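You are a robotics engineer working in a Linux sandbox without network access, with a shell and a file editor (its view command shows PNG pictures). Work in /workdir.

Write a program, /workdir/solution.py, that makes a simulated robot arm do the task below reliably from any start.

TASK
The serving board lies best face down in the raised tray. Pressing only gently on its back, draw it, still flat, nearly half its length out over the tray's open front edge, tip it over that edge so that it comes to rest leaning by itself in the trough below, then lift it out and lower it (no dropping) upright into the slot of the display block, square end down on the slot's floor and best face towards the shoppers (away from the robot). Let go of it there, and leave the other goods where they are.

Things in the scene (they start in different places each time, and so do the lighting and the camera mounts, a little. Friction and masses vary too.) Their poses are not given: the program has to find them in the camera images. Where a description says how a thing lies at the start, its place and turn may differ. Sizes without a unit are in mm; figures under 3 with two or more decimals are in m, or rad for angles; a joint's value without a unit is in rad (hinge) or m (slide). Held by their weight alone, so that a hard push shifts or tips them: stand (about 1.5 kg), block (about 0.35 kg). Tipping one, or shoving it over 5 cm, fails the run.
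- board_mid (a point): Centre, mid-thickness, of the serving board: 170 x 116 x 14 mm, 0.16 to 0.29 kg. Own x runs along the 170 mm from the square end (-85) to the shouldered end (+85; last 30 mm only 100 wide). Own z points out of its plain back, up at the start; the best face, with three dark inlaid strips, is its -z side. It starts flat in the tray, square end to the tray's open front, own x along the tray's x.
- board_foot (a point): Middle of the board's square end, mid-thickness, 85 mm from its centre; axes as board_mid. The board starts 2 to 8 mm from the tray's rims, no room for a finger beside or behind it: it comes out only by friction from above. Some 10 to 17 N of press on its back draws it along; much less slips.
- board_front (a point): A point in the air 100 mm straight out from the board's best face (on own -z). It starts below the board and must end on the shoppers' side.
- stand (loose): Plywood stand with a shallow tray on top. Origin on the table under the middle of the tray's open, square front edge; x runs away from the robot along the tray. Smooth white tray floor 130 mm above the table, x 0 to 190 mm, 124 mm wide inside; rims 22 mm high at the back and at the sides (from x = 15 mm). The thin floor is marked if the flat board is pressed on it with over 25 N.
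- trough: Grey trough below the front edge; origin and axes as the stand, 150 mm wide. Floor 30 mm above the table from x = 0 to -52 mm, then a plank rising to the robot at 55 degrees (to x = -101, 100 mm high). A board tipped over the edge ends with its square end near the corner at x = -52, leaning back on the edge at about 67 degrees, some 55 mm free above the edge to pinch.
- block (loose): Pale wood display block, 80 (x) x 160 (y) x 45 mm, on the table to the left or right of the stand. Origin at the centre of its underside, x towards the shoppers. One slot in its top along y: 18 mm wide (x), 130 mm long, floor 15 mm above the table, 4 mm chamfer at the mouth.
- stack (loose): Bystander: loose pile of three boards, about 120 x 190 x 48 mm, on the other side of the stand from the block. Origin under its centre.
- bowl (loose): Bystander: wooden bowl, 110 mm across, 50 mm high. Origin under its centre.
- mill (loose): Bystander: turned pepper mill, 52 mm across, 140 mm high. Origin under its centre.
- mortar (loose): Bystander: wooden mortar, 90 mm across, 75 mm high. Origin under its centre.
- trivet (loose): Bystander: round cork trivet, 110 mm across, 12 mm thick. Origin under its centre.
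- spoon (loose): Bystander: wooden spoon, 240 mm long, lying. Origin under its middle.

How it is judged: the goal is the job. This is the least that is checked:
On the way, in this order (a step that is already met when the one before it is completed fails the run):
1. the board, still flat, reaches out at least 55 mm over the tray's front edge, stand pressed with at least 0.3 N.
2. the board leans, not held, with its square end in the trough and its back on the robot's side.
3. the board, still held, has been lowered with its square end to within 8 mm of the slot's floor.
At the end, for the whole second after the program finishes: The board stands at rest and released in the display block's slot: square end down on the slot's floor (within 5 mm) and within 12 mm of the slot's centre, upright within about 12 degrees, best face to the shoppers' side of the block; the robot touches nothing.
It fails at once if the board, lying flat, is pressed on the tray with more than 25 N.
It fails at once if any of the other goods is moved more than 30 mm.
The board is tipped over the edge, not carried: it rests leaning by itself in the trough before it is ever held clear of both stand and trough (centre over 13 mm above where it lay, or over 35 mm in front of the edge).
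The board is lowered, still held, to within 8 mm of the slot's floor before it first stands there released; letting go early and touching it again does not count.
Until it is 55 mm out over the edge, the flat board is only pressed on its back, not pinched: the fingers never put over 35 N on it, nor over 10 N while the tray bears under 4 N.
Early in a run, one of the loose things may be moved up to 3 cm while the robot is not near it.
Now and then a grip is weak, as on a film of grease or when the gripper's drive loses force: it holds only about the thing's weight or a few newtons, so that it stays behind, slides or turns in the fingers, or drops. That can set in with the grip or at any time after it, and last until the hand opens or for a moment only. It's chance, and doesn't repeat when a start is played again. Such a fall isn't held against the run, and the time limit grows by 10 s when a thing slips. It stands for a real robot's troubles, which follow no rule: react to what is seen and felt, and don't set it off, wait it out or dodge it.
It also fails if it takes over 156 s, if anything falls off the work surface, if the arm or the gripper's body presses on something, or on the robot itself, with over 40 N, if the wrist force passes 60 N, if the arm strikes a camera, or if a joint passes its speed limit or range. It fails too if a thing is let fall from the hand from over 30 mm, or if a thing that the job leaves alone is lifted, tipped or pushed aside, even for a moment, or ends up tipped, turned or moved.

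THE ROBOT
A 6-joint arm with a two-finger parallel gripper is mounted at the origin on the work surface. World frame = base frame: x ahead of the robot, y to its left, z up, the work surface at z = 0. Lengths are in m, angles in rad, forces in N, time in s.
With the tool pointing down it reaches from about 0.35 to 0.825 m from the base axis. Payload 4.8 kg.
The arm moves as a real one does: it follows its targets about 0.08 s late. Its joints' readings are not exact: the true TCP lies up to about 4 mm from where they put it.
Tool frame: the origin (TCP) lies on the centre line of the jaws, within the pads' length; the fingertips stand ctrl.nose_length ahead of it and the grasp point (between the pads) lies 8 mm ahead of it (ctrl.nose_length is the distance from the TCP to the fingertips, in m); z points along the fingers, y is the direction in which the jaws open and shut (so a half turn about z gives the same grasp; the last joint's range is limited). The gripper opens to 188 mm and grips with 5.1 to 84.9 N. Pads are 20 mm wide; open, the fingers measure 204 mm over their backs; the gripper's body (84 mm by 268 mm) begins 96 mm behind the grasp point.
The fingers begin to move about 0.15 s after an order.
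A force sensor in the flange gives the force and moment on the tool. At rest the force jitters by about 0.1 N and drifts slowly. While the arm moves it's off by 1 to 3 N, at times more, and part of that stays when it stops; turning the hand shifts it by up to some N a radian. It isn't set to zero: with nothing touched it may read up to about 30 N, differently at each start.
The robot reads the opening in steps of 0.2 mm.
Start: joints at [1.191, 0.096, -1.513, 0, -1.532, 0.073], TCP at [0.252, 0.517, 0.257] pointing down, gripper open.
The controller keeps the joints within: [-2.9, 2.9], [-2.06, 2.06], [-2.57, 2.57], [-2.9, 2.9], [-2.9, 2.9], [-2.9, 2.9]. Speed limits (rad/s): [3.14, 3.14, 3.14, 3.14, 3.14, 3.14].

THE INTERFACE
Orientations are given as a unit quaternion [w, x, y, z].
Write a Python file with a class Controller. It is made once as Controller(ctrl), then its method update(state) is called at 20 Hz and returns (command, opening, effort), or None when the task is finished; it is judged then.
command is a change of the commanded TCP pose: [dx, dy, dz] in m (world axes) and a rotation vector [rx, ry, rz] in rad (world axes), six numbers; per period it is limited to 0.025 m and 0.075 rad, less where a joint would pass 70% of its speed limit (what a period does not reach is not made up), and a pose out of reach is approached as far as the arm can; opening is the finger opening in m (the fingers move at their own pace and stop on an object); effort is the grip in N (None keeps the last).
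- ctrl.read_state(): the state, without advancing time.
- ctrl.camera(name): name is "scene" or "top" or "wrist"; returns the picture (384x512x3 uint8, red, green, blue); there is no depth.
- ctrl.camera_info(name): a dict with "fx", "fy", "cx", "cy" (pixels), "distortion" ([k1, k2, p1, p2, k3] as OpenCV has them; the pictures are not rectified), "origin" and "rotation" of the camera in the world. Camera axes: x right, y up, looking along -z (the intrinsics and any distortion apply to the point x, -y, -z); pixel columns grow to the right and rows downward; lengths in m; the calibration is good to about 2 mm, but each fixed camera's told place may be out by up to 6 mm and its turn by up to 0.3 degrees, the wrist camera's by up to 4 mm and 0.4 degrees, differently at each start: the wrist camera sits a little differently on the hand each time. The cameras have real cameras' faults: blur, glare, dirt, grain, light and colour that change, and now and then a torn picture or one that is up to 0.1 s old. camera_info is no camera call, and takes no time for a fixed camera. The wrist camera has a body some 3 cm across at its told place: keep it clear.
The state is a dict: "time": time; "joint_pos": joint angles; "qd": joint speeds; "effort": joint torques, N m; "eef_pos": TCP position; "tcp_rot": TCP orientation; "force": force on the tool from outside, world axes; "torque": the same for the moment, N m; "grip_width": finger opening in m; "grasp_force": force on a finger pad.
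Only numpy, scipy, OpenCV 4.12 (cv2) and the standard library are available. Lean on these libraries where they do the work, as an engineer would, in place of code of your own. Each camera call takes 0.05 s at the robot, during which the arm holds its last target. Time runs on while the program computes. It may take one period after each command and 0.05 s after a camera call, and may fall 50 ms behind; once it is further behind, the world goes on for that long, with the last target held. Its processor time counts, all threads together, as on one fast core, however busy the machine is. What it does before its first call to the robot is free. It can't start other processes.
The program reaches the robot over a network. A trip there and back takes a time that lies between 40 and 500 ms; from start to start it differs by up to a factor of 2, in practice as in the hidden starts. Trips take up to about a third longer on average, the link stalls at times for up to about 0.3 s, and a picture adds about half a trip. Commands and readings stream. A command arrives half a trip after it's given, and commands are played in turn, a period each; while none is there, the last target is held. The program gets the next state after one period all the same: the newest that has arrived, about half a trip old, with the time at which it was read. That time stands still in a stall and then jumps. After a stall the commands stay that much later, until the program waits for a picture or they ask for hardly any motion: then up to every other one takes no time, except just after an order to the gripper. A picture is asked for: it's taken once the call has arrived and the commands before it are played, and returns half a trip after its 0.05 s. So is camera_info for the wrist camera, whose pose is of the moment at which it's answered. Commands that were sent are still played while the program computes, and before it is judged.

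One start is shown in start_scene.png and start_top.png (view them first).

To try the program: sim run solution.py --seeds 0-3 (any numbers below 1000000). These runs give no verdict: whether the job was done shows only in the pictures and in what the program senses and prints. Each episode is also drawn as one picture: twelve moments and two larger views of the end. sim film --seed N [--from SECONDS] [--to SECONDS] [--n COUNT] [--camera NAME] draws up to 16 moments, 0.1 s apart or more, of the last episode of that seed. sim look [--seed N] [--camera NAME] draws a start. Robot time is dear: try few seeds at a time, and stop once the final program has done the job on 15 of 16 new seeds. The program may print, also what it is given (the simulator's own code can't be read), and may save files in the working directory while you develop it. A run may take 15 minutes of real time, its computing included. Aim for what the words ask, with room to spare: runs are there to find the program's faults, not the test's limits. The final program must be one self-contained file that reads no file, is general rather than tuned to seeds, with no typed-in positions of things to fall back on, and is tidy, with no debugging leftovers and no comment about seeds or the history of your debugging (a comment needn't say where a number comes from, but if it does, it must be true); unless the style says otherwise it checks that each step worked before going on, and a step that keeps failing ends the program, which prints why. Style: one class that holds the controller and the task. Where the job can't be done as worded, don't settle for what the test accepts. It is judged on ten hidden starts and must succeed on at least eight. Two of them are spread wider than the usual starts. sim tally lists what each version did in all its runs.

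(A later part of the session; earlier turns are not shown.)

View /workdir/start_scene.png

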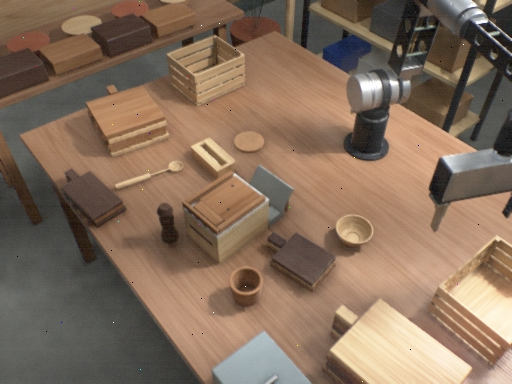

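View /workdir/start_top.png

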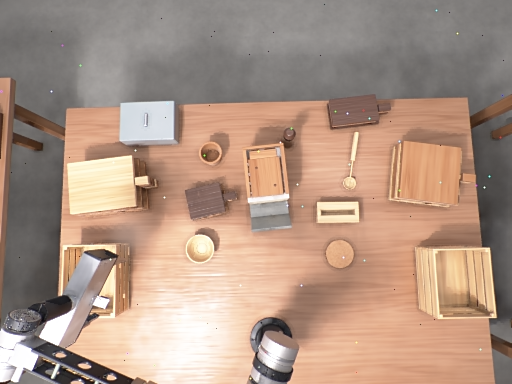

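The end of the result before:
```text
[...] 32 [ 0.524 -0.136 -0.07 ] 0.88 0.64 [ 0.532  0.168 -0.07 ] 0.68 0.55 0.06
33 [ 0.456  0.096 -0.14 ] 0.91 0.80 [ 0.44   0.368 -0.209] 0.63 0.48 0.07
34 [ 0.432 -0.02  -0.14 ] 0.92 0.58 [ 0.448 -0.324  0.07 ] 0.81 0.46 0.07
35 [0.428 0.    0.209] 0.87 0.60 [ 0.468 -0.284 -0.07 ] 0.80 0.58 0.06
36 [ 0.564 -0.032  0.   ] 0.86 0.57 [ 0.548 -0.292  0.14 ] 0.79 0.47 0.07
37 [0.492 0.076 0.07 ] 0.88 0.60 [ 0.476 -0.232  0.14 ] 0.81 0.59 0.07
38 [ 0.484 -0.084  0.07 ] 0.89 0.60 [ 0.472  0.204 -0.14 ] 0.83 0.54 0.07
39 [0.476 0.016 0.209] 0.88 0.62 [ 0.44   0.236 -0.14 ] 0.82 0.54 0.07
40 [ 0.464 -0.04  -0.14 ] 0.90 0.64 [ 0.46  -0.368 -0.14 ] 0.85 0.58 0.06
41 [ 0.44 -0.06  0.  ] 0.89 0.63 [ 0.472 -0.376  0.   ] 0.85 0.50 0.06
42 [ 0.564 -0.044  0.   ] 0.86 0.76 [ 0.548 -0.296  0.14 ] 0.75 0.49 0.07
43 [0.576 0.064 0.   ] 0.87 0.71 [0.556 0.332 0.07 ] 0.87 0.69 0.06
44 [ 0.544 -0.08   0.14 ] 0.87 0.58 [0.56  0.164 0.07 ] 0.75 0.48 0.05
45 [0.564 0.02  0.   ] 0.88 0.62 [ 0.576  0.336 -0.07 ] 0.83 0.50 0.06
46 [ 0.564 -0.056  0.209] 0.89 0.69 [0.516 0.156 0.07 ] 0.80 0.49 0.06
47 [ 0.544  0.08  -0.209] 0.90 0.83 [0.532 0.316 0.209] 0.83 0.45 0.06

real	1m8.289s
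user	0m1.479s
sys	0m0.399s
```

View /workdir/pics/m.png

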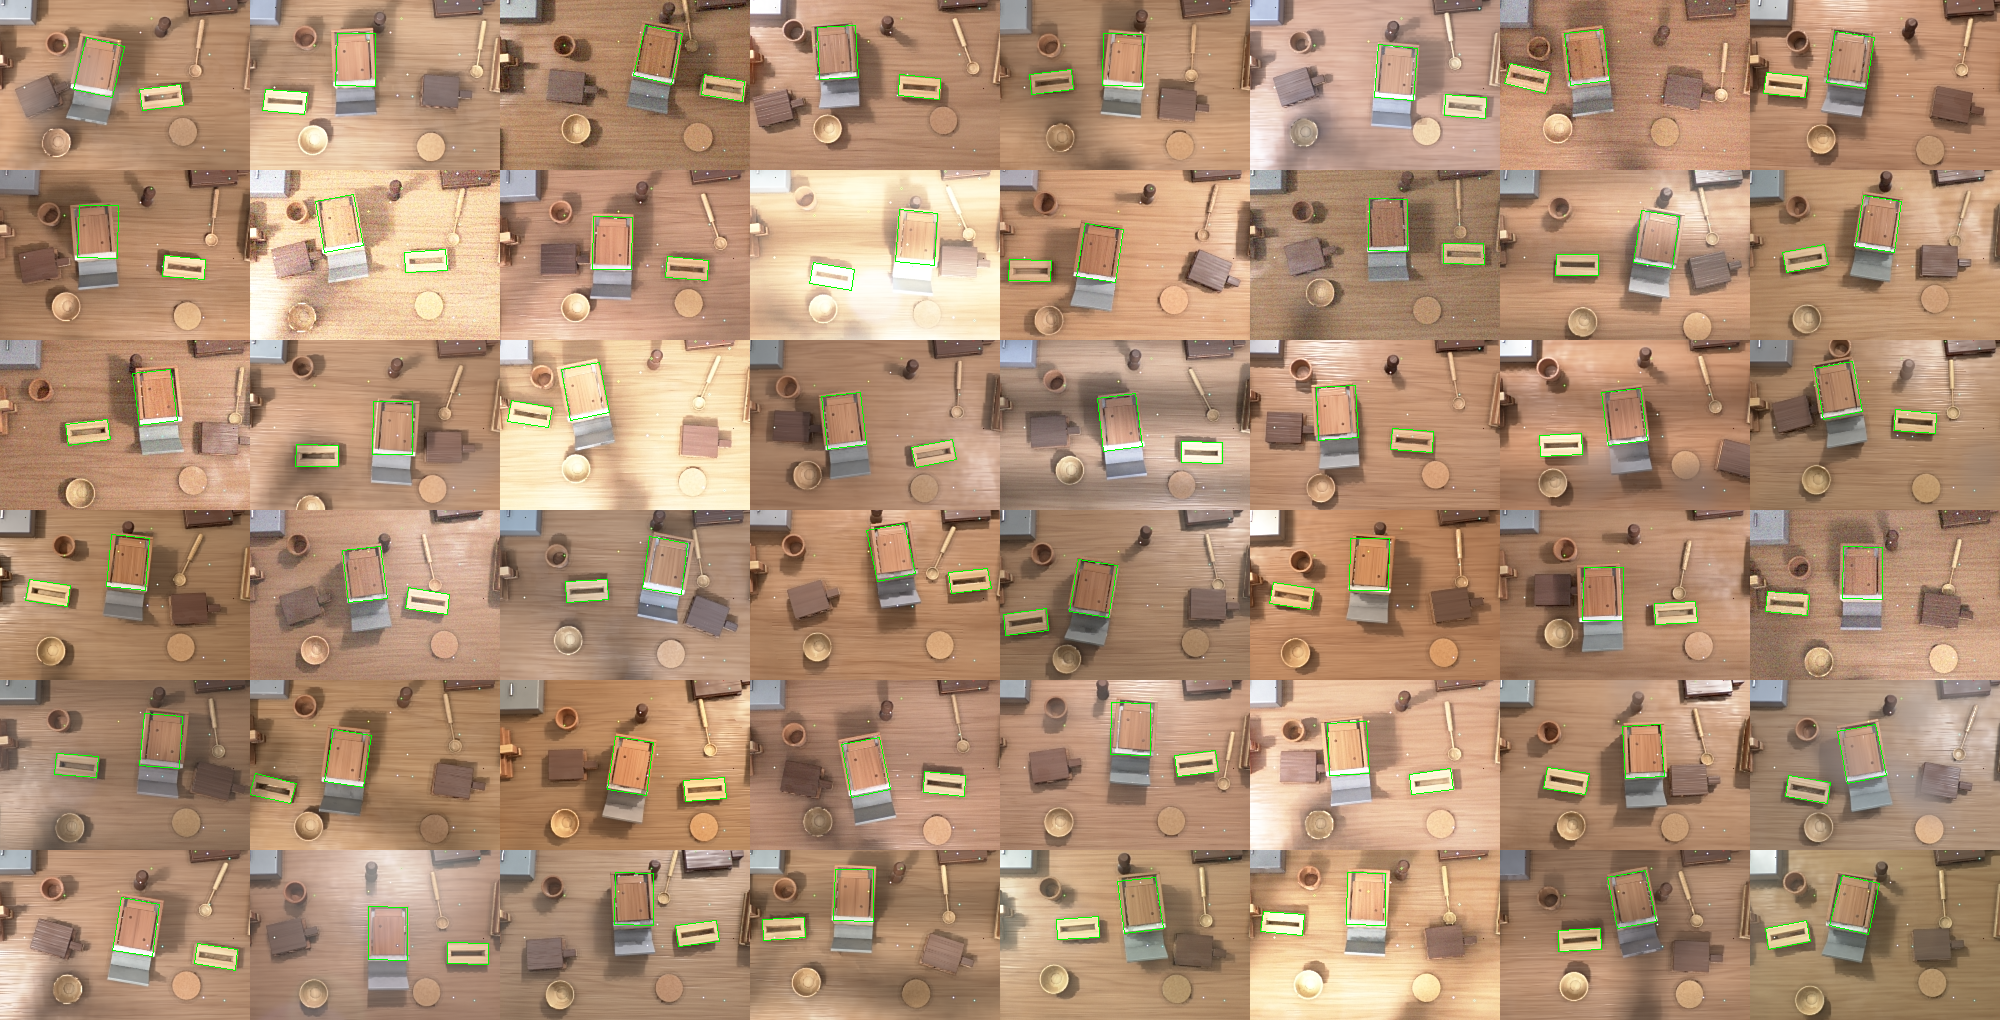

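```bash
cd /workdir; cat > dev/exp1.py <<'E'
import numpy as np, cv2, pickle, os
from scipy.spatial.transform import Rotation as Rot
np.set_printoptions(precision=4,suppress=True,linewidth=150)
def Q(q): return Rot.from_quat(q,scalar_first=True)
def project(info,P):
    R=Q(info['rotation']).as_matrix()
    c=(P-info['origin'])@R*[1,-1,-1]
    x,y=c[...,0]/c[...,2],c[...,1]/c[...,2]
    k1,k2,p1,p2,k3=info['distortion'];r=x*x+y*y;f=1+r*(k1+r*(k2+r*k3))
    return np.stack([info['fx']*(x*f+2*p1*x*y+p2*(r+2*x*x))+info['cx'],info['fy']*(y*f+p1*(r+2*y*y)+2*p2*x*y)+info['cy']],-1)
C=0.004
def search(info,ch,z,patches,half):
    xs=np.arange(0.2,0.88,C);ys=np.arange(-0.62,0.62,C)
    X,Y=np.meshgrid(xs,ys,indexing='ij')
    uv=project(info,np.stack([X,Y,X*0+z],-1)).astype(np.float32)
    plan=cv2.remap(ch,uv,None,cv2.INTER_LINEAR,borderMode=cv2.BORDER_REPLICATE)
    n=int(half/C);g=np.arange(-n,n+1)*C;A,B=np.meshgrid(g,g,indexing='ij')
    res=[]
    for yaw in np.radians(np.arange(-32,33,2)):
        a=A*np.cos(yaw)+B*np.sin(yaw);b=-A*np.sin(yaw)+B*np.cos(yaw)
        T=np.full(A.shape,np.nan,np.float32)
        for x0,x1,w,v in patches: T[(a>=x0)&(a<=x1)&(abs(b)<=w)]=v
        m=~np.isnan(T);T=np.where(m,T-T[m].mean(),0).astype(np.float32);T/=np.linalg.norm(T);m=m.astype(np.float32)
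        num=cv2.matchTemplate(plan,T,cv2.TM_CCORR);s1=cv2.matchTemplate(plan,m,cv2.TM_CCORR);s2=cv2.matchTemplate(plan*plan,m,cv2.TM_CCORR)
        res.append(num/np.sqrt(np.maximum(s2-s1*s1/m.sum(),0)+m.sum()*0.03**2))
    res=np.array(res);k,i,j=np.unravel_index(res.argmax(),res.shape)
    return np.array([xs[i+n],ys[j+n],np.radians(-32+2*k)])
def W(p,v): return Rot.from_euler('z',p[2]).apply(v)+[p[0],p[1],0]
def down(h): return Rot.from_euler('z',h)*Rot.from_euler('x',np.pi)
class Controller:
    def __init__(s,c):
        s.c=c;s.g=s.task();s.op=0.188;s.ef=None;s.shots=[];s.log=[];s.p=None
    def update(s,st):
        s.st=st
        if s.p is None: s.p=st['eef_pos'].copy();s.R=Q(st['tcp_rot'])
        s.log.append((st,s.p.copy()))
        d=next(s.g,None)
        if d is None:
            pickle.dump(dict(shots=s.shots,log=s.log,S=s.S,B=s.B),open(f'/workdir/data/e{len(os.listdir("/workdir/data"))}.pkl','wb'));return None
        return d,s.op,s.ef
    def step(s,p,R=None):
        R=s.R if R is None else R
        d=np.r_[p-s.p,(R*s.R.inv()).as_rotvec()];s.p=np.array(p);s.R=R;return d
    def wait(s,t):
        for _ in range(int(t*20)): yield np.zeros(6)
    def move(s,p,R=None,v=0.25,w=1.0):
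        R=s.R if R is None else R
        p0,R0=s.p.copy(),s.R;rv=(R*R0.inv()).as_rotvec()
        n=int(20*1.57*max(np.linalg.norm(p-p0)/v,np.linalg.norm(rv)/w,0.25))+1
        for i in range(1,n+1):
            a=(1-np.cos(np.pi*i/n))/2
            yield s.step(p0+a*(p-p0),Rot.from_rotvec(a*rv)*R0)
    def shot(s,tag,name='wrist'):
        yield from s.wait(.5)
        im=s.c.camera(name);st=s.c.read_state();info=s.c.camera_info(name)
        print(tag,'t',st['time'],'err',st['eef_pos']-s.p,(Q(st['tcp_rot'])*s.R.inv()).as_rotvec(),'F',st['force'],'q',st['joint_pos'])
        s.shots.append((tag,im,info,st));return im,info
    def task(s):
        im,info=yield from s.shot('top','top')
        L=np.log(cv2.medianBlur(im,3).astype(np.float32)+8)
        S=s.S=search(info,L[...,2]-L[...,0],0.115,[(-.125,.15,.095,0),(-.1,.015,.072,1)],0.17)
        B=s.B=search(info,L[...,1],0.045,[(-.055,.055,.095,0),(-.04,.04,.08,1),(-.009,.009,.065,0)],0.11)
        print(S,B)
        h=np.pi/2
        yield from s.move(W(B,[0,0,.26]),down(B[2]+h)); yield from s.shot('block_hi')
        yield from s.move(W(B,[0,0,.12]),down(B[2]+h)); yield from s.shot('block_lo')
        yield from s.move(W(B,[0,0,.26]),down(B[2]+h))
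        yield from s.move(W(S,[.04,0,.24]),down(S[2]+h)); yield from s.shot('stand+')
        yield from s.move(W(S,[.04,0,.24]),down(S[2])); yield from s.shot('stand0')
        yield from s.move(W(S,[.04,0,.24]),down(S[2]-h)); yield from s.shot('stand-')
        s.op=0.0;s.ef=30
        yield from s.move(W(S,[.125,0,.19]));yield from s.wait(1); yield from s.shot('above')
        yield from s.move(W(S,[.125,0,.163+.008]));yield from s.wait(1.2)
        F0=s.st['force'].copy()
        while s.st['force'][2]-F0[2]<2:
            yield s.step(s.p-[0,0,.0015/20])
        for k in range(4):
            yield from s.wait(1)
            f=s.st['force']-F0;print('press',s.p,s.st['eef_pos'],f)
            yield from s.move(s.p-[0,0,(13-f[2])/15000])
        ex=Rot.from_euler('z',S[2]).apply([1,0,0])
        for k in range(90):
            f=s.st['force']-F0
            if k%5==0: print('drag',s.st['time'],s.p,s.st['eef_pos'],f)
            yield s.step(s.p-ex*.001-[0,0,(13-f[2])/15000*.03])
        yield from s.shot('dragged')
        yield from s.move(s.p+[0,0,.02],v=.03)
        yield from s.move(W(S,[.0,0,.22])); yield from s.shot('out')
        yield from s.move(W(S,[-.045,0,.17]));print('tip',s.st['time'])
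        yield from s.move(W(S,[-.045,0,.135]),v=.02)
        yield from s.shot('tipped')
        yield from s.move(W(S,[-.06,0,.26]));s.op=.05
        yield from s.move(W(S,[-.02,0,.26]));yield from s.shot('lean')
        yield from s.move(W(S,[.05,0,.25]),Rot.from_euler('z',S[2])*Rot.from_euler('y',.4)*down(-h));yield from s.shot('lean2')
        yield from s.shot('scene','scene')
E
sim run dev/exp1.py --seeds 0; ls data pics
```

```text
seed 0: ran (64.98 s, 0.17 s of it while the program computed)
  peaks (forces smoothed over 0.04 s; joint_speed as a share of its limit): {'wrist_N': 21.05, 'joint_speed': 0.38}
  printed:
    top t 1.0917 err [0.     0.     0.0001] [ 0.0001 -0.0001 -0.    ] F [  3.5552   6.3118 -10.4975] q [ 1.1904  0.1012 -1.5131  0.0046 -1.5282  0.0732]
    [ 0.496   0.108  -0.2094] [ 0.488  -0.148   0.1047]
    block_hi t 7.0333 err [ 0.0006 -0.0022  0.0031] [ 0.0019 -0.0043  0.0004] F [ -0.5669   5.9025 -10.7394] q [-0.218  -0.0733 -1.6735  0.0028 -1.5377 -1.894 ]
    block_lo t 9.8417 err [ 0.0007 -0.0018  0.0031] [ 0.0018 -0.0043  0.001 ] F [ -0.4532   5.6963 -10.122 ] q [-0.2171 -0.0131 -1.8803  0.0028 -1.2706 -1.8944]
    stand+ t 14.2083 err [ 0.0007 -0.0016  0.0031] [ 0.0002 -0.0047  0.0009] F [  1.3715   6.7087 -10.2871] q [ 0.2586  0.0156 -1.6241 -0.001  -1.4973 -1.1036]
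    stand0 t 18.7 err [ 0.0008 -0.0018  0.0031] [-0.0048 -0.0004  0.001 ] F [  9.2821  -0.325  -10.6622] q [ 0.2608  0.0204 -1.6196 -0.0048 -1.5025  0.4696]
    stand- t 23.0667 err [ 0.0008 -0.0019  0.0031] [-0.0004  0.0048  0.0008] F [  2.3729  -7.2504 -10.7683] q [ 0.257   0.0242 -1.6151  0.0008 -1.5069  2.0364]
    above t 26.6083 err [ 0.0009 -0.0018  0.0033] [-0.0006  0.0043  0.0012] F [  2.3274  -7.7412 -10.4306] q [ 0.1958  0.2433 -1.4684  0.0003 -1.4342  1.9748]
    press [0.6183 0.082  0.1603] [0.619  0.0804 0.1648] [-0.4026  0.2036  7.5198]
    press [0.6183 0.082  0.1599] [0.619  0.0804 0.1647] [-0.4933  0.3804  7.5506]
    press [0.6183 0.082  0.1595] [0.619  0.0804 0.1647] [-0.5301  0.3858  9.2599]
    press [0.6183 0.082  0.1593] [0.619  0.0804 0.1647] [-0.6068  0.4541  9.414 ]
    drag 41.4833 [0.6183 0.082  0.1591] [0.619  0.0804 0.1648] [-0.4757  0.7746  9.3663]
    drag 41.7167 [0.6134 0.0831 0.159 ] [0.619  0.0804 0.1647] [-0.3234  0.5385  9.1668]
    drag 42.05 [0.6085 0.0841 0.159 ] [0.619  0.0804 0.1647] [-0.6005  0.4939  9.2631]
    drag 42.2667 [0.6036 0.0851 0.159 ] [0.6189 0.0804 0.1646] [-0.1267  0.4172 21.1152]
    drag 42.5417 [0.5987 0.0862 0.1591] [0.6181 0.0803 0.1647] [ 4.155   0.6339 18.4591]
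    drag 42.7583 [0.5938 0.0872 0.1591] [0.6141 0.0797 0.1646] [ 4.5985  0.0485 17.7354]
    drag 43.0 [0.5889 0.0882 0.1592] [0.6095 0.0796 0.1646] [ 4.6705  0.1448 17.6964]
    drag 43.3 [0.584  0.0893 0.1592] [0.6037 0.0805 0.1646] [ 4.9443 -0.0232 17.6054]
    drag 43.5333 [0.5791 0.0903 0.1592] [0.5991 0.0813 0.1646] [ 4.4308 -0.1012 17.0497]
    drag 43.7917 [0.5743 0.0914 0.1593] [0.594  0.0823 0.1646] [ 4.5461 -0.511  17.0155]
    drag 43.9917 [0.5694 0.0924 0.1593] [0.59   0.083  0.1646] [ 4.3137 -1.3925 17.1292]
    drag 44.25 [0.5645 0.0934 0.1594] [0.5849 0.0839 0.1646] [ 4.5046 -0.8631 16.3622]
    drag 44.5417 [0.5596 0.0945 0.1594] [0.5799 0.0849 0.1646] [ 4.307  -0.9477 16.4034]
    drag 44.7917 [0.5547 0.0955 0.1594] [0.575  0.0859 0.1646] [ 4.1133 -1.122  16.1332]
    drag 45.025 [0.5498 0.0966 0.1595] [0.5704 0.0869 0.1646] [ 4.3922 -1.0303 16.145 ]
    drag 45.2917 [0.5449 0.0976 0.1595] [0.5651 0.0881 0.1646] [ 3.6477 -0.5033 15.875 ]
    drag 45.4917 [0.54   0.0986 0.1595] [0.5612 0.0889 0.1646] [ 3.9912 -1.4898 15.8215]
    drag 45.7917 [0.5351 0.0997 0.1595] [0.5553 0.0902 0.1646] [ 3.773  -0.9986 15.8935]
    dragged t 47.4083 err [ 0.0065 -0.0065  0.005 ] [-0.0091 -0.0057 -0.0072] F [ 6.8494 -8.2212  4.7803] q [ 0.2573  0.0458 -1.7422 -0.0105 -1.3505  2.0471]
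    out t 50.7333 err [ 0.0005 -0.0014  0.0034] [0.0008 0.0048 0.0009] F [  2.2665  -7.0653 -10.5479] q [ 0.2925 -0.0678 -1.7424  0.0022 -1.4714  2.0716]
    tip 51.725
    tipped t 55.85 err [ 0.0007 -0.0016  0.0031] [0.0001 0.0048 0.001 ] F [  2.3747  -7.1317 -10.2676] q [ 0.3388 -0.1338 -1.9654  0.0017 -1.3145  2.1177]
    lean t 58.9417 err [ 0.001  -0.0022  0.0031] [-0.0009  0.0041  0.0005] F [  2.473   -6.6163 -10.5632] q [ 0.3117 -0.1218 -1.7187  0.0004 -1.5488  2.0914]
    lean2 t 61.5083 err [ 0.001  -0.0015  0.0027] [0.0002 0.0048 0.0017] F [  2.1342  -7.3431 -11.4078] q [ 0.1598  0.3901 -1.2156  0.15   -1.9129  1.9619]
    scene t 63.425 err [ 0.0009 -0.002   0.0028] [0.     0.0053 0.0011] F [  1.9014  -6.7652 -11.3268] q [ 0.1591  0.3901 -1.2155  0.1499 -1.9135  1.9619]
seed 0 drawn, picture: /workdir/pics/film_3_0.png
1 run
data:
e2.pkl
p0.pkl
p1.pkl

pics:
film_3_0.png
look_1.png
look_10.png
look_11.png
look_12.png
look_13.png
look_2.png
look_3.png
look_4.png
look_5.png
look_6.png
look_7.png
look_8.png
look_9.png
m.png
```

View /workdir/pics/film_3_0.png

```bash
cd /workdir; rm pics/look_*; python3 -c "
import pickle,numpy as np,cv2
d=pickle.load(open('data/e2.pkl','rb'))
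ims=[s[1][...,::-1] for s in d['shots'][1:]]
cv2.imwrite('pics/m.png',np.vstack([np.hstack(ims[i:i+4]) for i in (0,4,8)]))
for st,p in d['log']:
  if 34<st['time']<43.2 or 53<st['time']<55: print('%.2f'%st['time'],np.round(p*1000,2),np.round(st['eef_pos']*1000,2),np.round(st['force'],1),st['grip_width'])
" | awk 'NR%2==0'
```

View /workdir/pics/m.png

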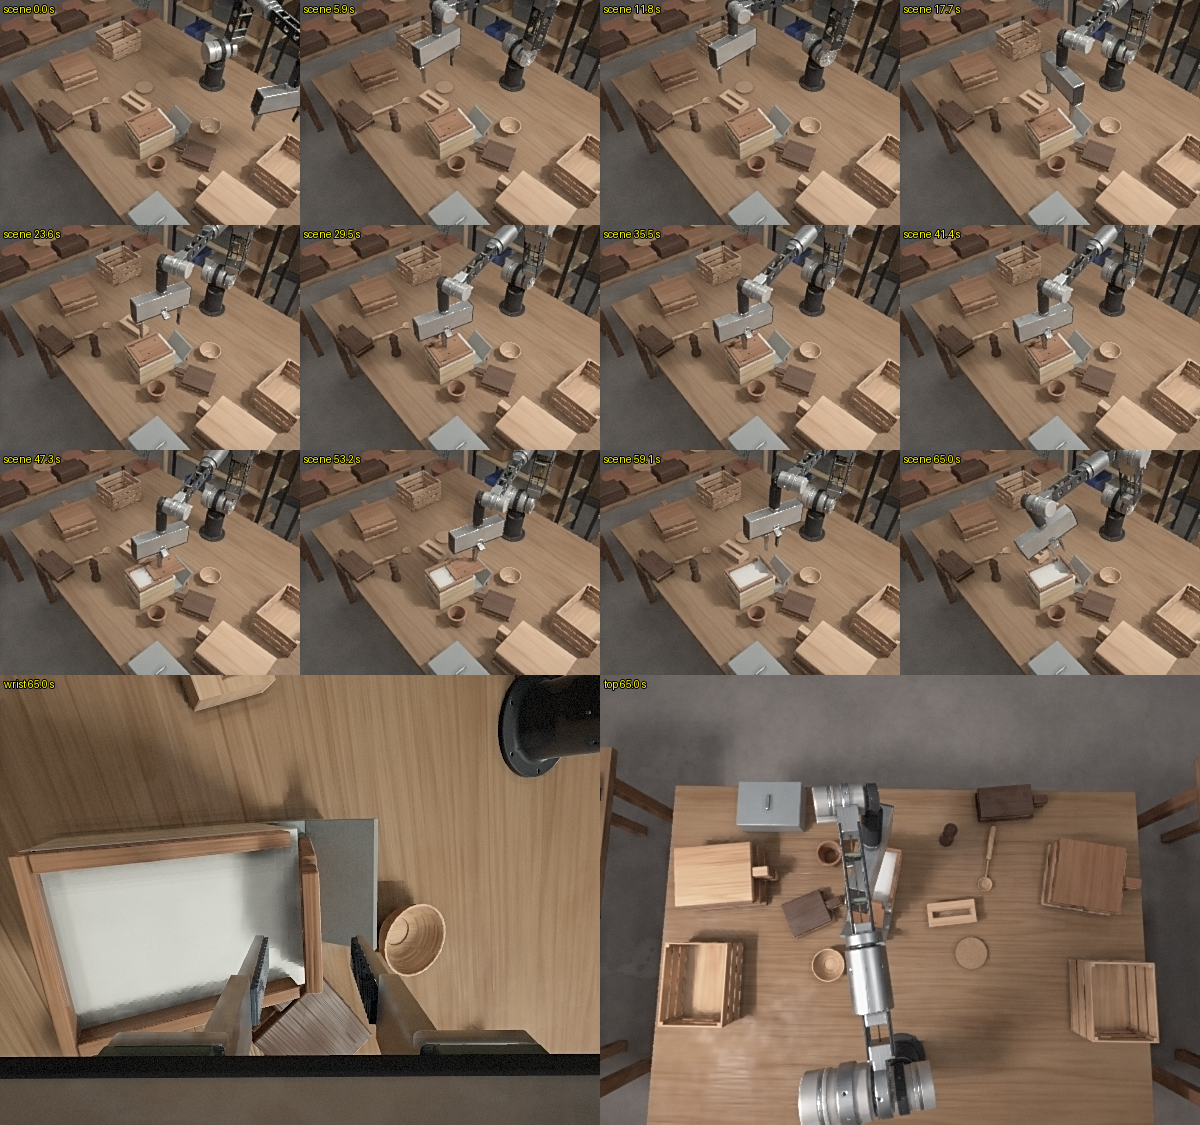

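```text
34.08 [618.27  82.01 163.05] [618.84  80.34 166.89] [  2.8  -7.3 -10.1] 0.000516
34.20 [618.27  82.01 162.9 ] [618.96  80.36 166.8 ] [  2.6  -7.3 -10.4] 0.000516
34.26 [618.27  82.01 162.75] [619.    80.38 166.76] [  2.3  -7.5 -10.1] 0.000516
34.40 [618.27  82.01 162.6 ] [618.99  80.39 166.63] [  2.7  -7.4 -10.5] 0.000516
34.43 [618.27  82.01 162.45] [619.    80.37 166.61] [  2.5  -7.3 -10.2] 0.000516
34.53 [618.27  82.01 162.3 ] [619.    80.38 166.45] [  2.3  -7.6 -10.2] 0.000516
34.68 [618.27  82.01 162.15] [619.    80.38 166.3 ] [  2.6  -7.6 -10. ] 0.000516
34.77 [618.27  82.01 162.  ] [619.01  80.37 166.22] [  2.5  -7.2 -10.2] 0.000516
34.89 [618.27  82.01 161.85] [618.99  80.38 165.87] [  2.6  -7.  -10.1] 0.000516
34.98 [618.27  82.01 161.7 ] [618.97  80.37 165.66] [  2.7  -7.4 -10.3] 0.000516
35.08 [618.27  82.01 161.55] [619.1   80.39 165.48] [  2.6  -7.4 -10.2] 0.000516
35.12 [618.27  82.01 161.4 ] [618.97  80.38 165.28] [  3.   -7.4 -10.6] 0.000516
35.29 [618.27  82.01 161.25] [618.91  80.36 165.08] [  2.3  -7.3 -10.5] 0.000516
35.39 [618.27  82.01 161.1 ] [619.    80.37 165.  ] [  2.5  -7.3 -10.7] 0.000516
35.49 [618.27  82.01 160.95] [618.99  80.39 164.93] [  2.7  -7.5 -10.7] 0.000516
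35.57 [618.27  82.01 160.8 ] [618.99  80.37 164.88] [  2.3  -7.4 -10.2] 0.000516
35.64 [618.27  82.01 160.65] [619.    80.37 164.86] [ 2.6 -7.5 -9.8] 0.000516
35.74 [618.27  82.01 160.5 ] [618.99  80.37 164.83] [ 2.2 -7.6 -9.7] 0.000516
35.87 [618.27  82.01 160.35] [618.99  80.4  164.83] [ 2.3 -7.2 -8.6] 0.000516
36.00 [618.27  82.01 160.28] [618.98  80.41 164.82] [ 2.1 -7.2 -7.4] 0.000516
36.10 [618.27  82.01 160.28] [619.   80.4 164.8] [ 2.1 -7.2 -6.7] 0.000516
36.18 [618.27  82.01 160.28] [618.99  80.38 164.8 ] [ 2.2 -7.3 -6.2] 0.000516
36.28 [618.27  82.01 160.28] [618.98  80.38 164.78] [ 2.1 -7.1 -3.6] 0.000516
36.39 [618.27  82.01 160.28] [618.99  80.39 164.75] [ 2.4 -7.2 -3.3] 0.000516
36.50 [618.27  82.01 160.28] [618.98  80.39 164.76] [ 2.3 -6.9 -2.9] 0.000516
36.60 [618.27  82.01 160.28] [619.    80.39 164.76] [ 2.3 -7.  -2.9] 0.000516
36.70 [618.27  82.01 160.28] [619.    80.38 164.77] [ 2.2 -7.1 -2.7] 0.000516
36.78 [618.27  82.01 160.28] [618.99  80.39 164.77] [ 2.1 -7.1 -2.9] 0.000516
36.89 [618.27  82.01 160.28] [619.    80.37 164.77] [ 2.2 -7.1 -2.9] 0.000516
36.99 [618.27  82.01 160.26] [618.98  80.38 164.76] [ 2.2 -6.9 -3. ] 0.000516
37.07 [618.27  82.01 160.16] [619.    80.4  164.75] [ 2.4 -7.  -2.8] 0.000516
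37.17 [618.27  82.01 160.02] [618.99  80.36 164.74] [ 2.2 -7.  -2.9] 0.000516
37.30 [618.27  82.01 159.92] [618.98  80.39 164.75] [ 2.3 -7.2 -2.9] 0.000516
37.40 [618.27  82.01 159.91] [618.98  80.39 164.76] [ 2.3 -7.  -2.9] 0.000516
37.50 [618.27  82.01 159.91] [618.98  80.37 164.76] [ 2.4 -7.3 -2.9] 0.000516
37.60 [618.27  82.01 159.91] [618.99  80.38 164.75] [ 2.  -7.  -3.1] 0.000516
37.69 [618.27  82.01 159.91] [619.    80.39 164.77] [ 2.2 -7.1 -3. ] 0.000516
37.80 [618.27  82.01 159.91] [618.99  80.38 164.76] [ 2.2 -7.  -3.1] 0.000516
37.89 [618.27  82.01 159.91] [618.97  80.39 164.74] [ 2.4 -7.  -2.8] 0.000516
38.00 [618.27  82.01 159.91] [618.99  80.37 164.78] [ 2.4 -7.1 -2.9] 0.000516
38.10 [618.27  82.01 159.91] [618.98  80.38 164.74] [ 2.2 -7.1 -2.5] 0.000516
38.20 [618.27  82.01 159.91] [618.99  80.38 164.76] [ 2.3 -7.2 -2.7] 0.000516
38.27 [618.27  82.01 159.91] [618.98  80.39 164.78] [ 2.2 -7.2 -3.1] 0.000516
38.34 [618.27  82.01 159.9 ] [618.98  80.38 164.75] [ 2.3 -7.3 -2.8] 0.000516
38.49 [618.27  82.01 159.8 ] [618.99  80.39 164.77] [ 2.2 -7.  -2.9] 0.000516
38.59 [618.27  82.01 159.66] [618.99  80.37 164.75] [ 2.5 -7.3 -2.8] 0.000516
38.66 [618.27  82.01 159.56] [619.01  80.39 164.75] [ 2.1 -6.9 -2.8] 0.000516
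38.77 [618.27  82.01 159.55] [618.97  80.39 164.74] [ 2.2 -7.2 -2.8] 0.000516
38.88 [618.27  82.01 159.55] [618.99  80.38 164.76] [ 2.3 -7.  -3. ] 0.000516
38.99 [618.27  82.01 159.55] [619.    80.38 164.79] [ 2.2 -7.  -2.9] 0.000516
39.09 [618.27  82.01 159.55] [618.97  80.39 164.72] [ 2.4 -6.5 -1.7] 0.000516
39.18 [618.27  82.01 159.55] [618.98  80.4  164.75] [ 2.2 -7.1 -1.3] 0.000516
39.30 [618.27  82.01 159.55] [618.98  80.41 164.73] [ 2.1 -6.8 -1.1] 0.000516
39.38 [618.27  82.01 159.55] [618.96  80.4  164.73] [ 2.1 -6.8 -0.9] 0.000516
39.48 [618.27  82.01 159.55] [618.97  80.41 164.74] [ 2.2 -6.8 -0.9] 0.000516
39.58 [618.27  82.01 159.55] [618.99  80.39 164.76] [ 2.  -6.9 -1. ] 0.000516
39.68 [618.27  82.01 159.55] [618.97  80.38 164.73] [ 2.3 -6.8 -0.8] 0.000516
39.80 [618.27  82.01 159.54] [618.97  80.4  164.73] [ 2.1 -6.8 -1.2] 0.000516
39.90 [618.27  82.01 159.47] [618.99  80.38 164.74] [ 2.4 -6.9 -1.3] 0.000516
40.00 [618.27  82.01 159.37] [618.97  80.39 164.72] [ 2.3 -6.9 -1. ] 0.000516
40.08 [618.27  82.01 159.31] [618.97  80.4  164.74] [ 2.2 -7.  -1.1] 0.000516
40.16 [618.27  82.01 159.3 ] [618.98  80.4  164.73] [ 2.2 -6.9 -1.2] 0.000516
40.29 [618.27  82.01 159.3 ] [619.    80.38 164.75] [ 2.1 -6.6 -1.2] 0.000516
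40.39 [618.27  82.01 159.3 ] [618.99  80.39 164.75] [ 2.2 -6.8 -1.1] 0.000516
40.48 [618.27  82.01 159.3 ] [618.97  80.37 164.71] [ 2. -7. -1.] 0.000516
40.54 [618.27  82.01 159.3 ] [618.99  80.41 164.76] [ 2.1 -7.  -1. ] 0.000516
40.64 [618.27  82.01 159.3 ] [618.98  80.39 164.76] [ 2.2 -6.8 -1.2] 0.000516
40.76 [618.27  82.01 159.3 ] [618.97  80.39 164.72] [ 2.3 -6.9 -1.2] 0.000516
40.86 [618.27  82.01 159.3 ] [619.    80.39 164.76] [ 2.3 -6.8 -0.9] 0.000516
41.00 [618.27  82.01 159.3 ] [618.99  80.4  164.74] [ 2.1 -6.7 -1.3] 0.000516
41.08 [618.27  82.01 159.3 ] [618.99  80.41 164.75] [ 2.2 -6.9 -1.1] 0.000516
41.17 [618.27  82.01 159.29] [618.97  80.39 164.74] [ 2.1 -6.7 -1.2] 0.000516
41.30 [618.27  82.01 159.22] [619.    80.4  164.75] [ 2.2 -6.7 -1.2] 0.000516
41.40 [618.27  82.01 159.13] [618.98  80.41 164.75] [ 2.2 -7.1 -0.9] 0.000516
41.47 [618.27  82.01 159.07] [618.97  80.4  164.73] [ 2.4 -6.8 -0.9] 0.000516
41.53 [617.29  82.22 159.05] [618.98  80.42 164.73] [ 2.2 -7.  -1.1] 0.000516
41.63 [615.33  82.63 159.04] [618.97  80.41 164.72] [ 2.2 -6.6 -1.3] 0.000516
41.72 [613.38  83.05 159.02] [618.98  80.4  164.74] [ 2.5 -6.7 -1.3] 0.000516
41.88 [611.42  83.47 159.01] [618.99  80.37 164.72] [ 2.  -6.7 -1.2] 0.000516
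41.98 [609.47  83.88 158.99] [618.99  80.4  164.72] [ 2.4 -6.9 -1.3] 0.000516
42.10 [607.51  84.3  158.98] [618.98  80.4  164.74] [ 2.4 -6.9 -0.4] 0.000516
42.18 [605.55  84.71 158.97] [618.98  80.38 164.72] [ 2.5 -6.7  2.8] 0.000516
42.27 [603.6   85.13 158.98] [618.93  80.42 164.62] [ 2.7 -6.8 10.7] 0.000516
42.40 [601.64  85.55 159.01] [618.84  80.44 164.63] [ 2.7 -7.1 10.9] 0.000516
42.49 [599.68  85.96 159.04] [618.71  80.45 164.64] [ 7.5 -6.6  8.1] 0.000516
42.58 [597.73  86.38 159.06] [617.48  80.16 164.64] [ 7.  -6.8  7.8] 0.000516
42.67 [595.77  86.79 159.08] [615.65  79.84 164.64] [ 7.7 -6.5  7.4] 0.000516
42.76 [593.81  87.21 159.1 ] [614.06  79.67 164.63] [ 7.5 -7.2  7.3] 0.000516
42.89 [591.86  87.62 159.12] [611.55  79.5  164.65] [ 7.5 -6.7  7.3] 0.000516
42.95 [589.9   88.04 159.14] [610.49  79.49 164.65] [ 7.5 -6.4  7.3] 0.000516
43.10 [587.95  88.46 159.16] [607.61  79.88 164.64] [ 7.7 -7.4  7. ] 0.000516
43.19 [585.99  88.87 159.18] [605.8   80.19 164.65] [ 7.7 -6.6  6.8] 0.000516
53.05 [451.98 117.36 154.  ] [452.89 115.44 168.96] [  2.6  -7.4 -10.1] 0.000516
53.14 [451.98 117.36 152.  ] [452.91 115.54 167.95] [ 2.6 -6.9 -9.8] 0.000516
53.23 [451.98 117.36 150.01] [452.95 115.58 166.9 ] [  2.8  -7.2 -10.3] 0.000516
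53.32 [451.98 117.36 148.05] [453.   115.64 165.8 ] [ 2.5 -7.3 -9.7] 0.000516
53.46 [451.98 117.36 146.15] [452.72 115.62 162.69] [ 1.6 -6.8 -8.7] 0.000516
53.54 [451.98 117.36 144.33] [452.59 115.58 160.66] [ 1.7 -7.3 -9.7] 0.000516
53.60 [451.98 117.36 142.62] [452.67 115.58 159.31] [  1.8  -7.1 -10.2] 0.000516
53.76 [451.98 117.36 141.04] [452.68 115.58 155.86] [ 1.4 -7.2 -9.8] 0.000516
53.84 [451.98 117.36 139.61] [452.66 115.58 154.08] [ 1.7 -7.3 -9.7] 0.000516
53.90 [451.98 117.36 138.34] [452.64 115.59 152.87] [ 1.7 -7.3 -9.5] 0.000516
54.00 [451.98 117.36 137.26] [452.65 115.58 150.9 ] [  1.7  -7.  -10.1] 0.000516
54.12 [451.98 117.36 136.38] [452.7  115.57 148.53] [ 2.1 -7.5 -9.4] 0.000516
54.26 [451.98 117.36 135.71] [452.78 115.62 146.23] [ 1.9 -7.5 -9.4] 0.000516
54.33 [451.98 117.36 135.26] [452.72 115.59 144.96] [  1.7  -6.9 -10.2] 0.000516
54.43 [451.98 117.36 135.03] [452.74 115.6  143.5 ] [ 2.3 -6.5 -9.7] 0.000516
54.56 [451.98 117.36 135.  ] [452.96 115.63 141.95] [  2.6  -7.  -10.4] 0.000516
54.62 [451.98 117.36 135.  ] [452.92 115.64 141.25] [  2.7  -7.3 -10.2] 0.000516
54.73 [451.98 117.36 135.  ] [452.83 115.59 140.04] [  2.2  -6.9 -10.3] 0.000516
54.86 [451.98 117.36 135.  ] [452.75 115.74 139.05] [  2.4  -6.9 -10.4] 0.000516
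54.96 [451.98 117.36 135.  ] [452.71 115.77 138.51] [  2.1  -6.8 -10.1] 0.000516
```

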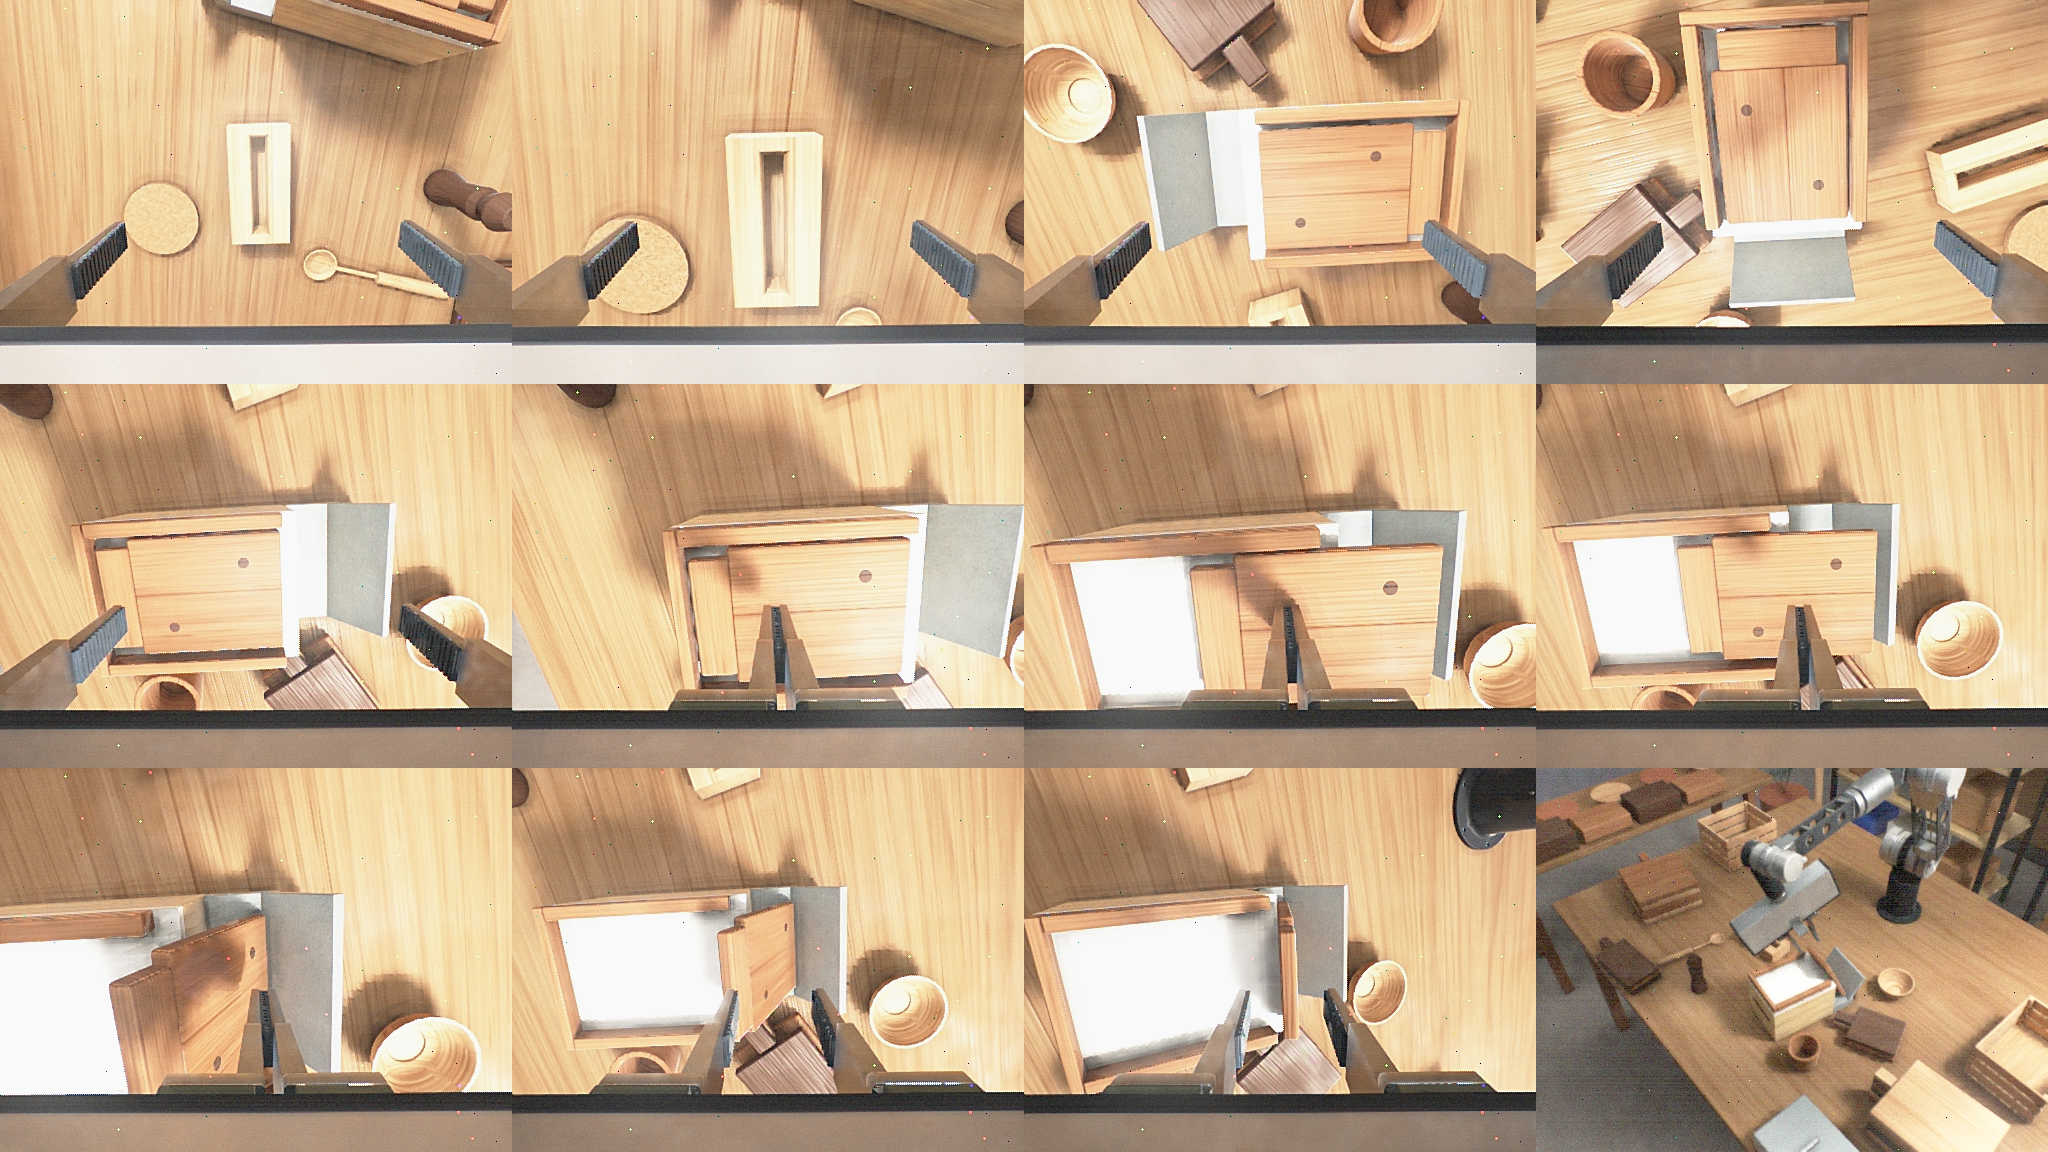

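```bash
cd /workdir; python3 -c "
import pickle,numpy as np,cv2
d=pickle.load(open('data/e2.pkl','rb'))
S={s[0]:s[1][...,::-1] for s in d['shots']}
z=lambda im,f:cv2.resize(im,None,fx=f,fy=f,interpolation=cv2.INTER_CUBIC)
a=z(S['stand+'][80:330,0:500],4)
b=np.hstack([z(S['block_lo'][110:330,190:340],4),z(S['lean'][110:330,150:350],4),z(S['lean2'][110:330,180:330],4)])
cv2.imwrite('pics/m.png',np.vstack([a,b]))"
```

View /workdir/pics/m.png

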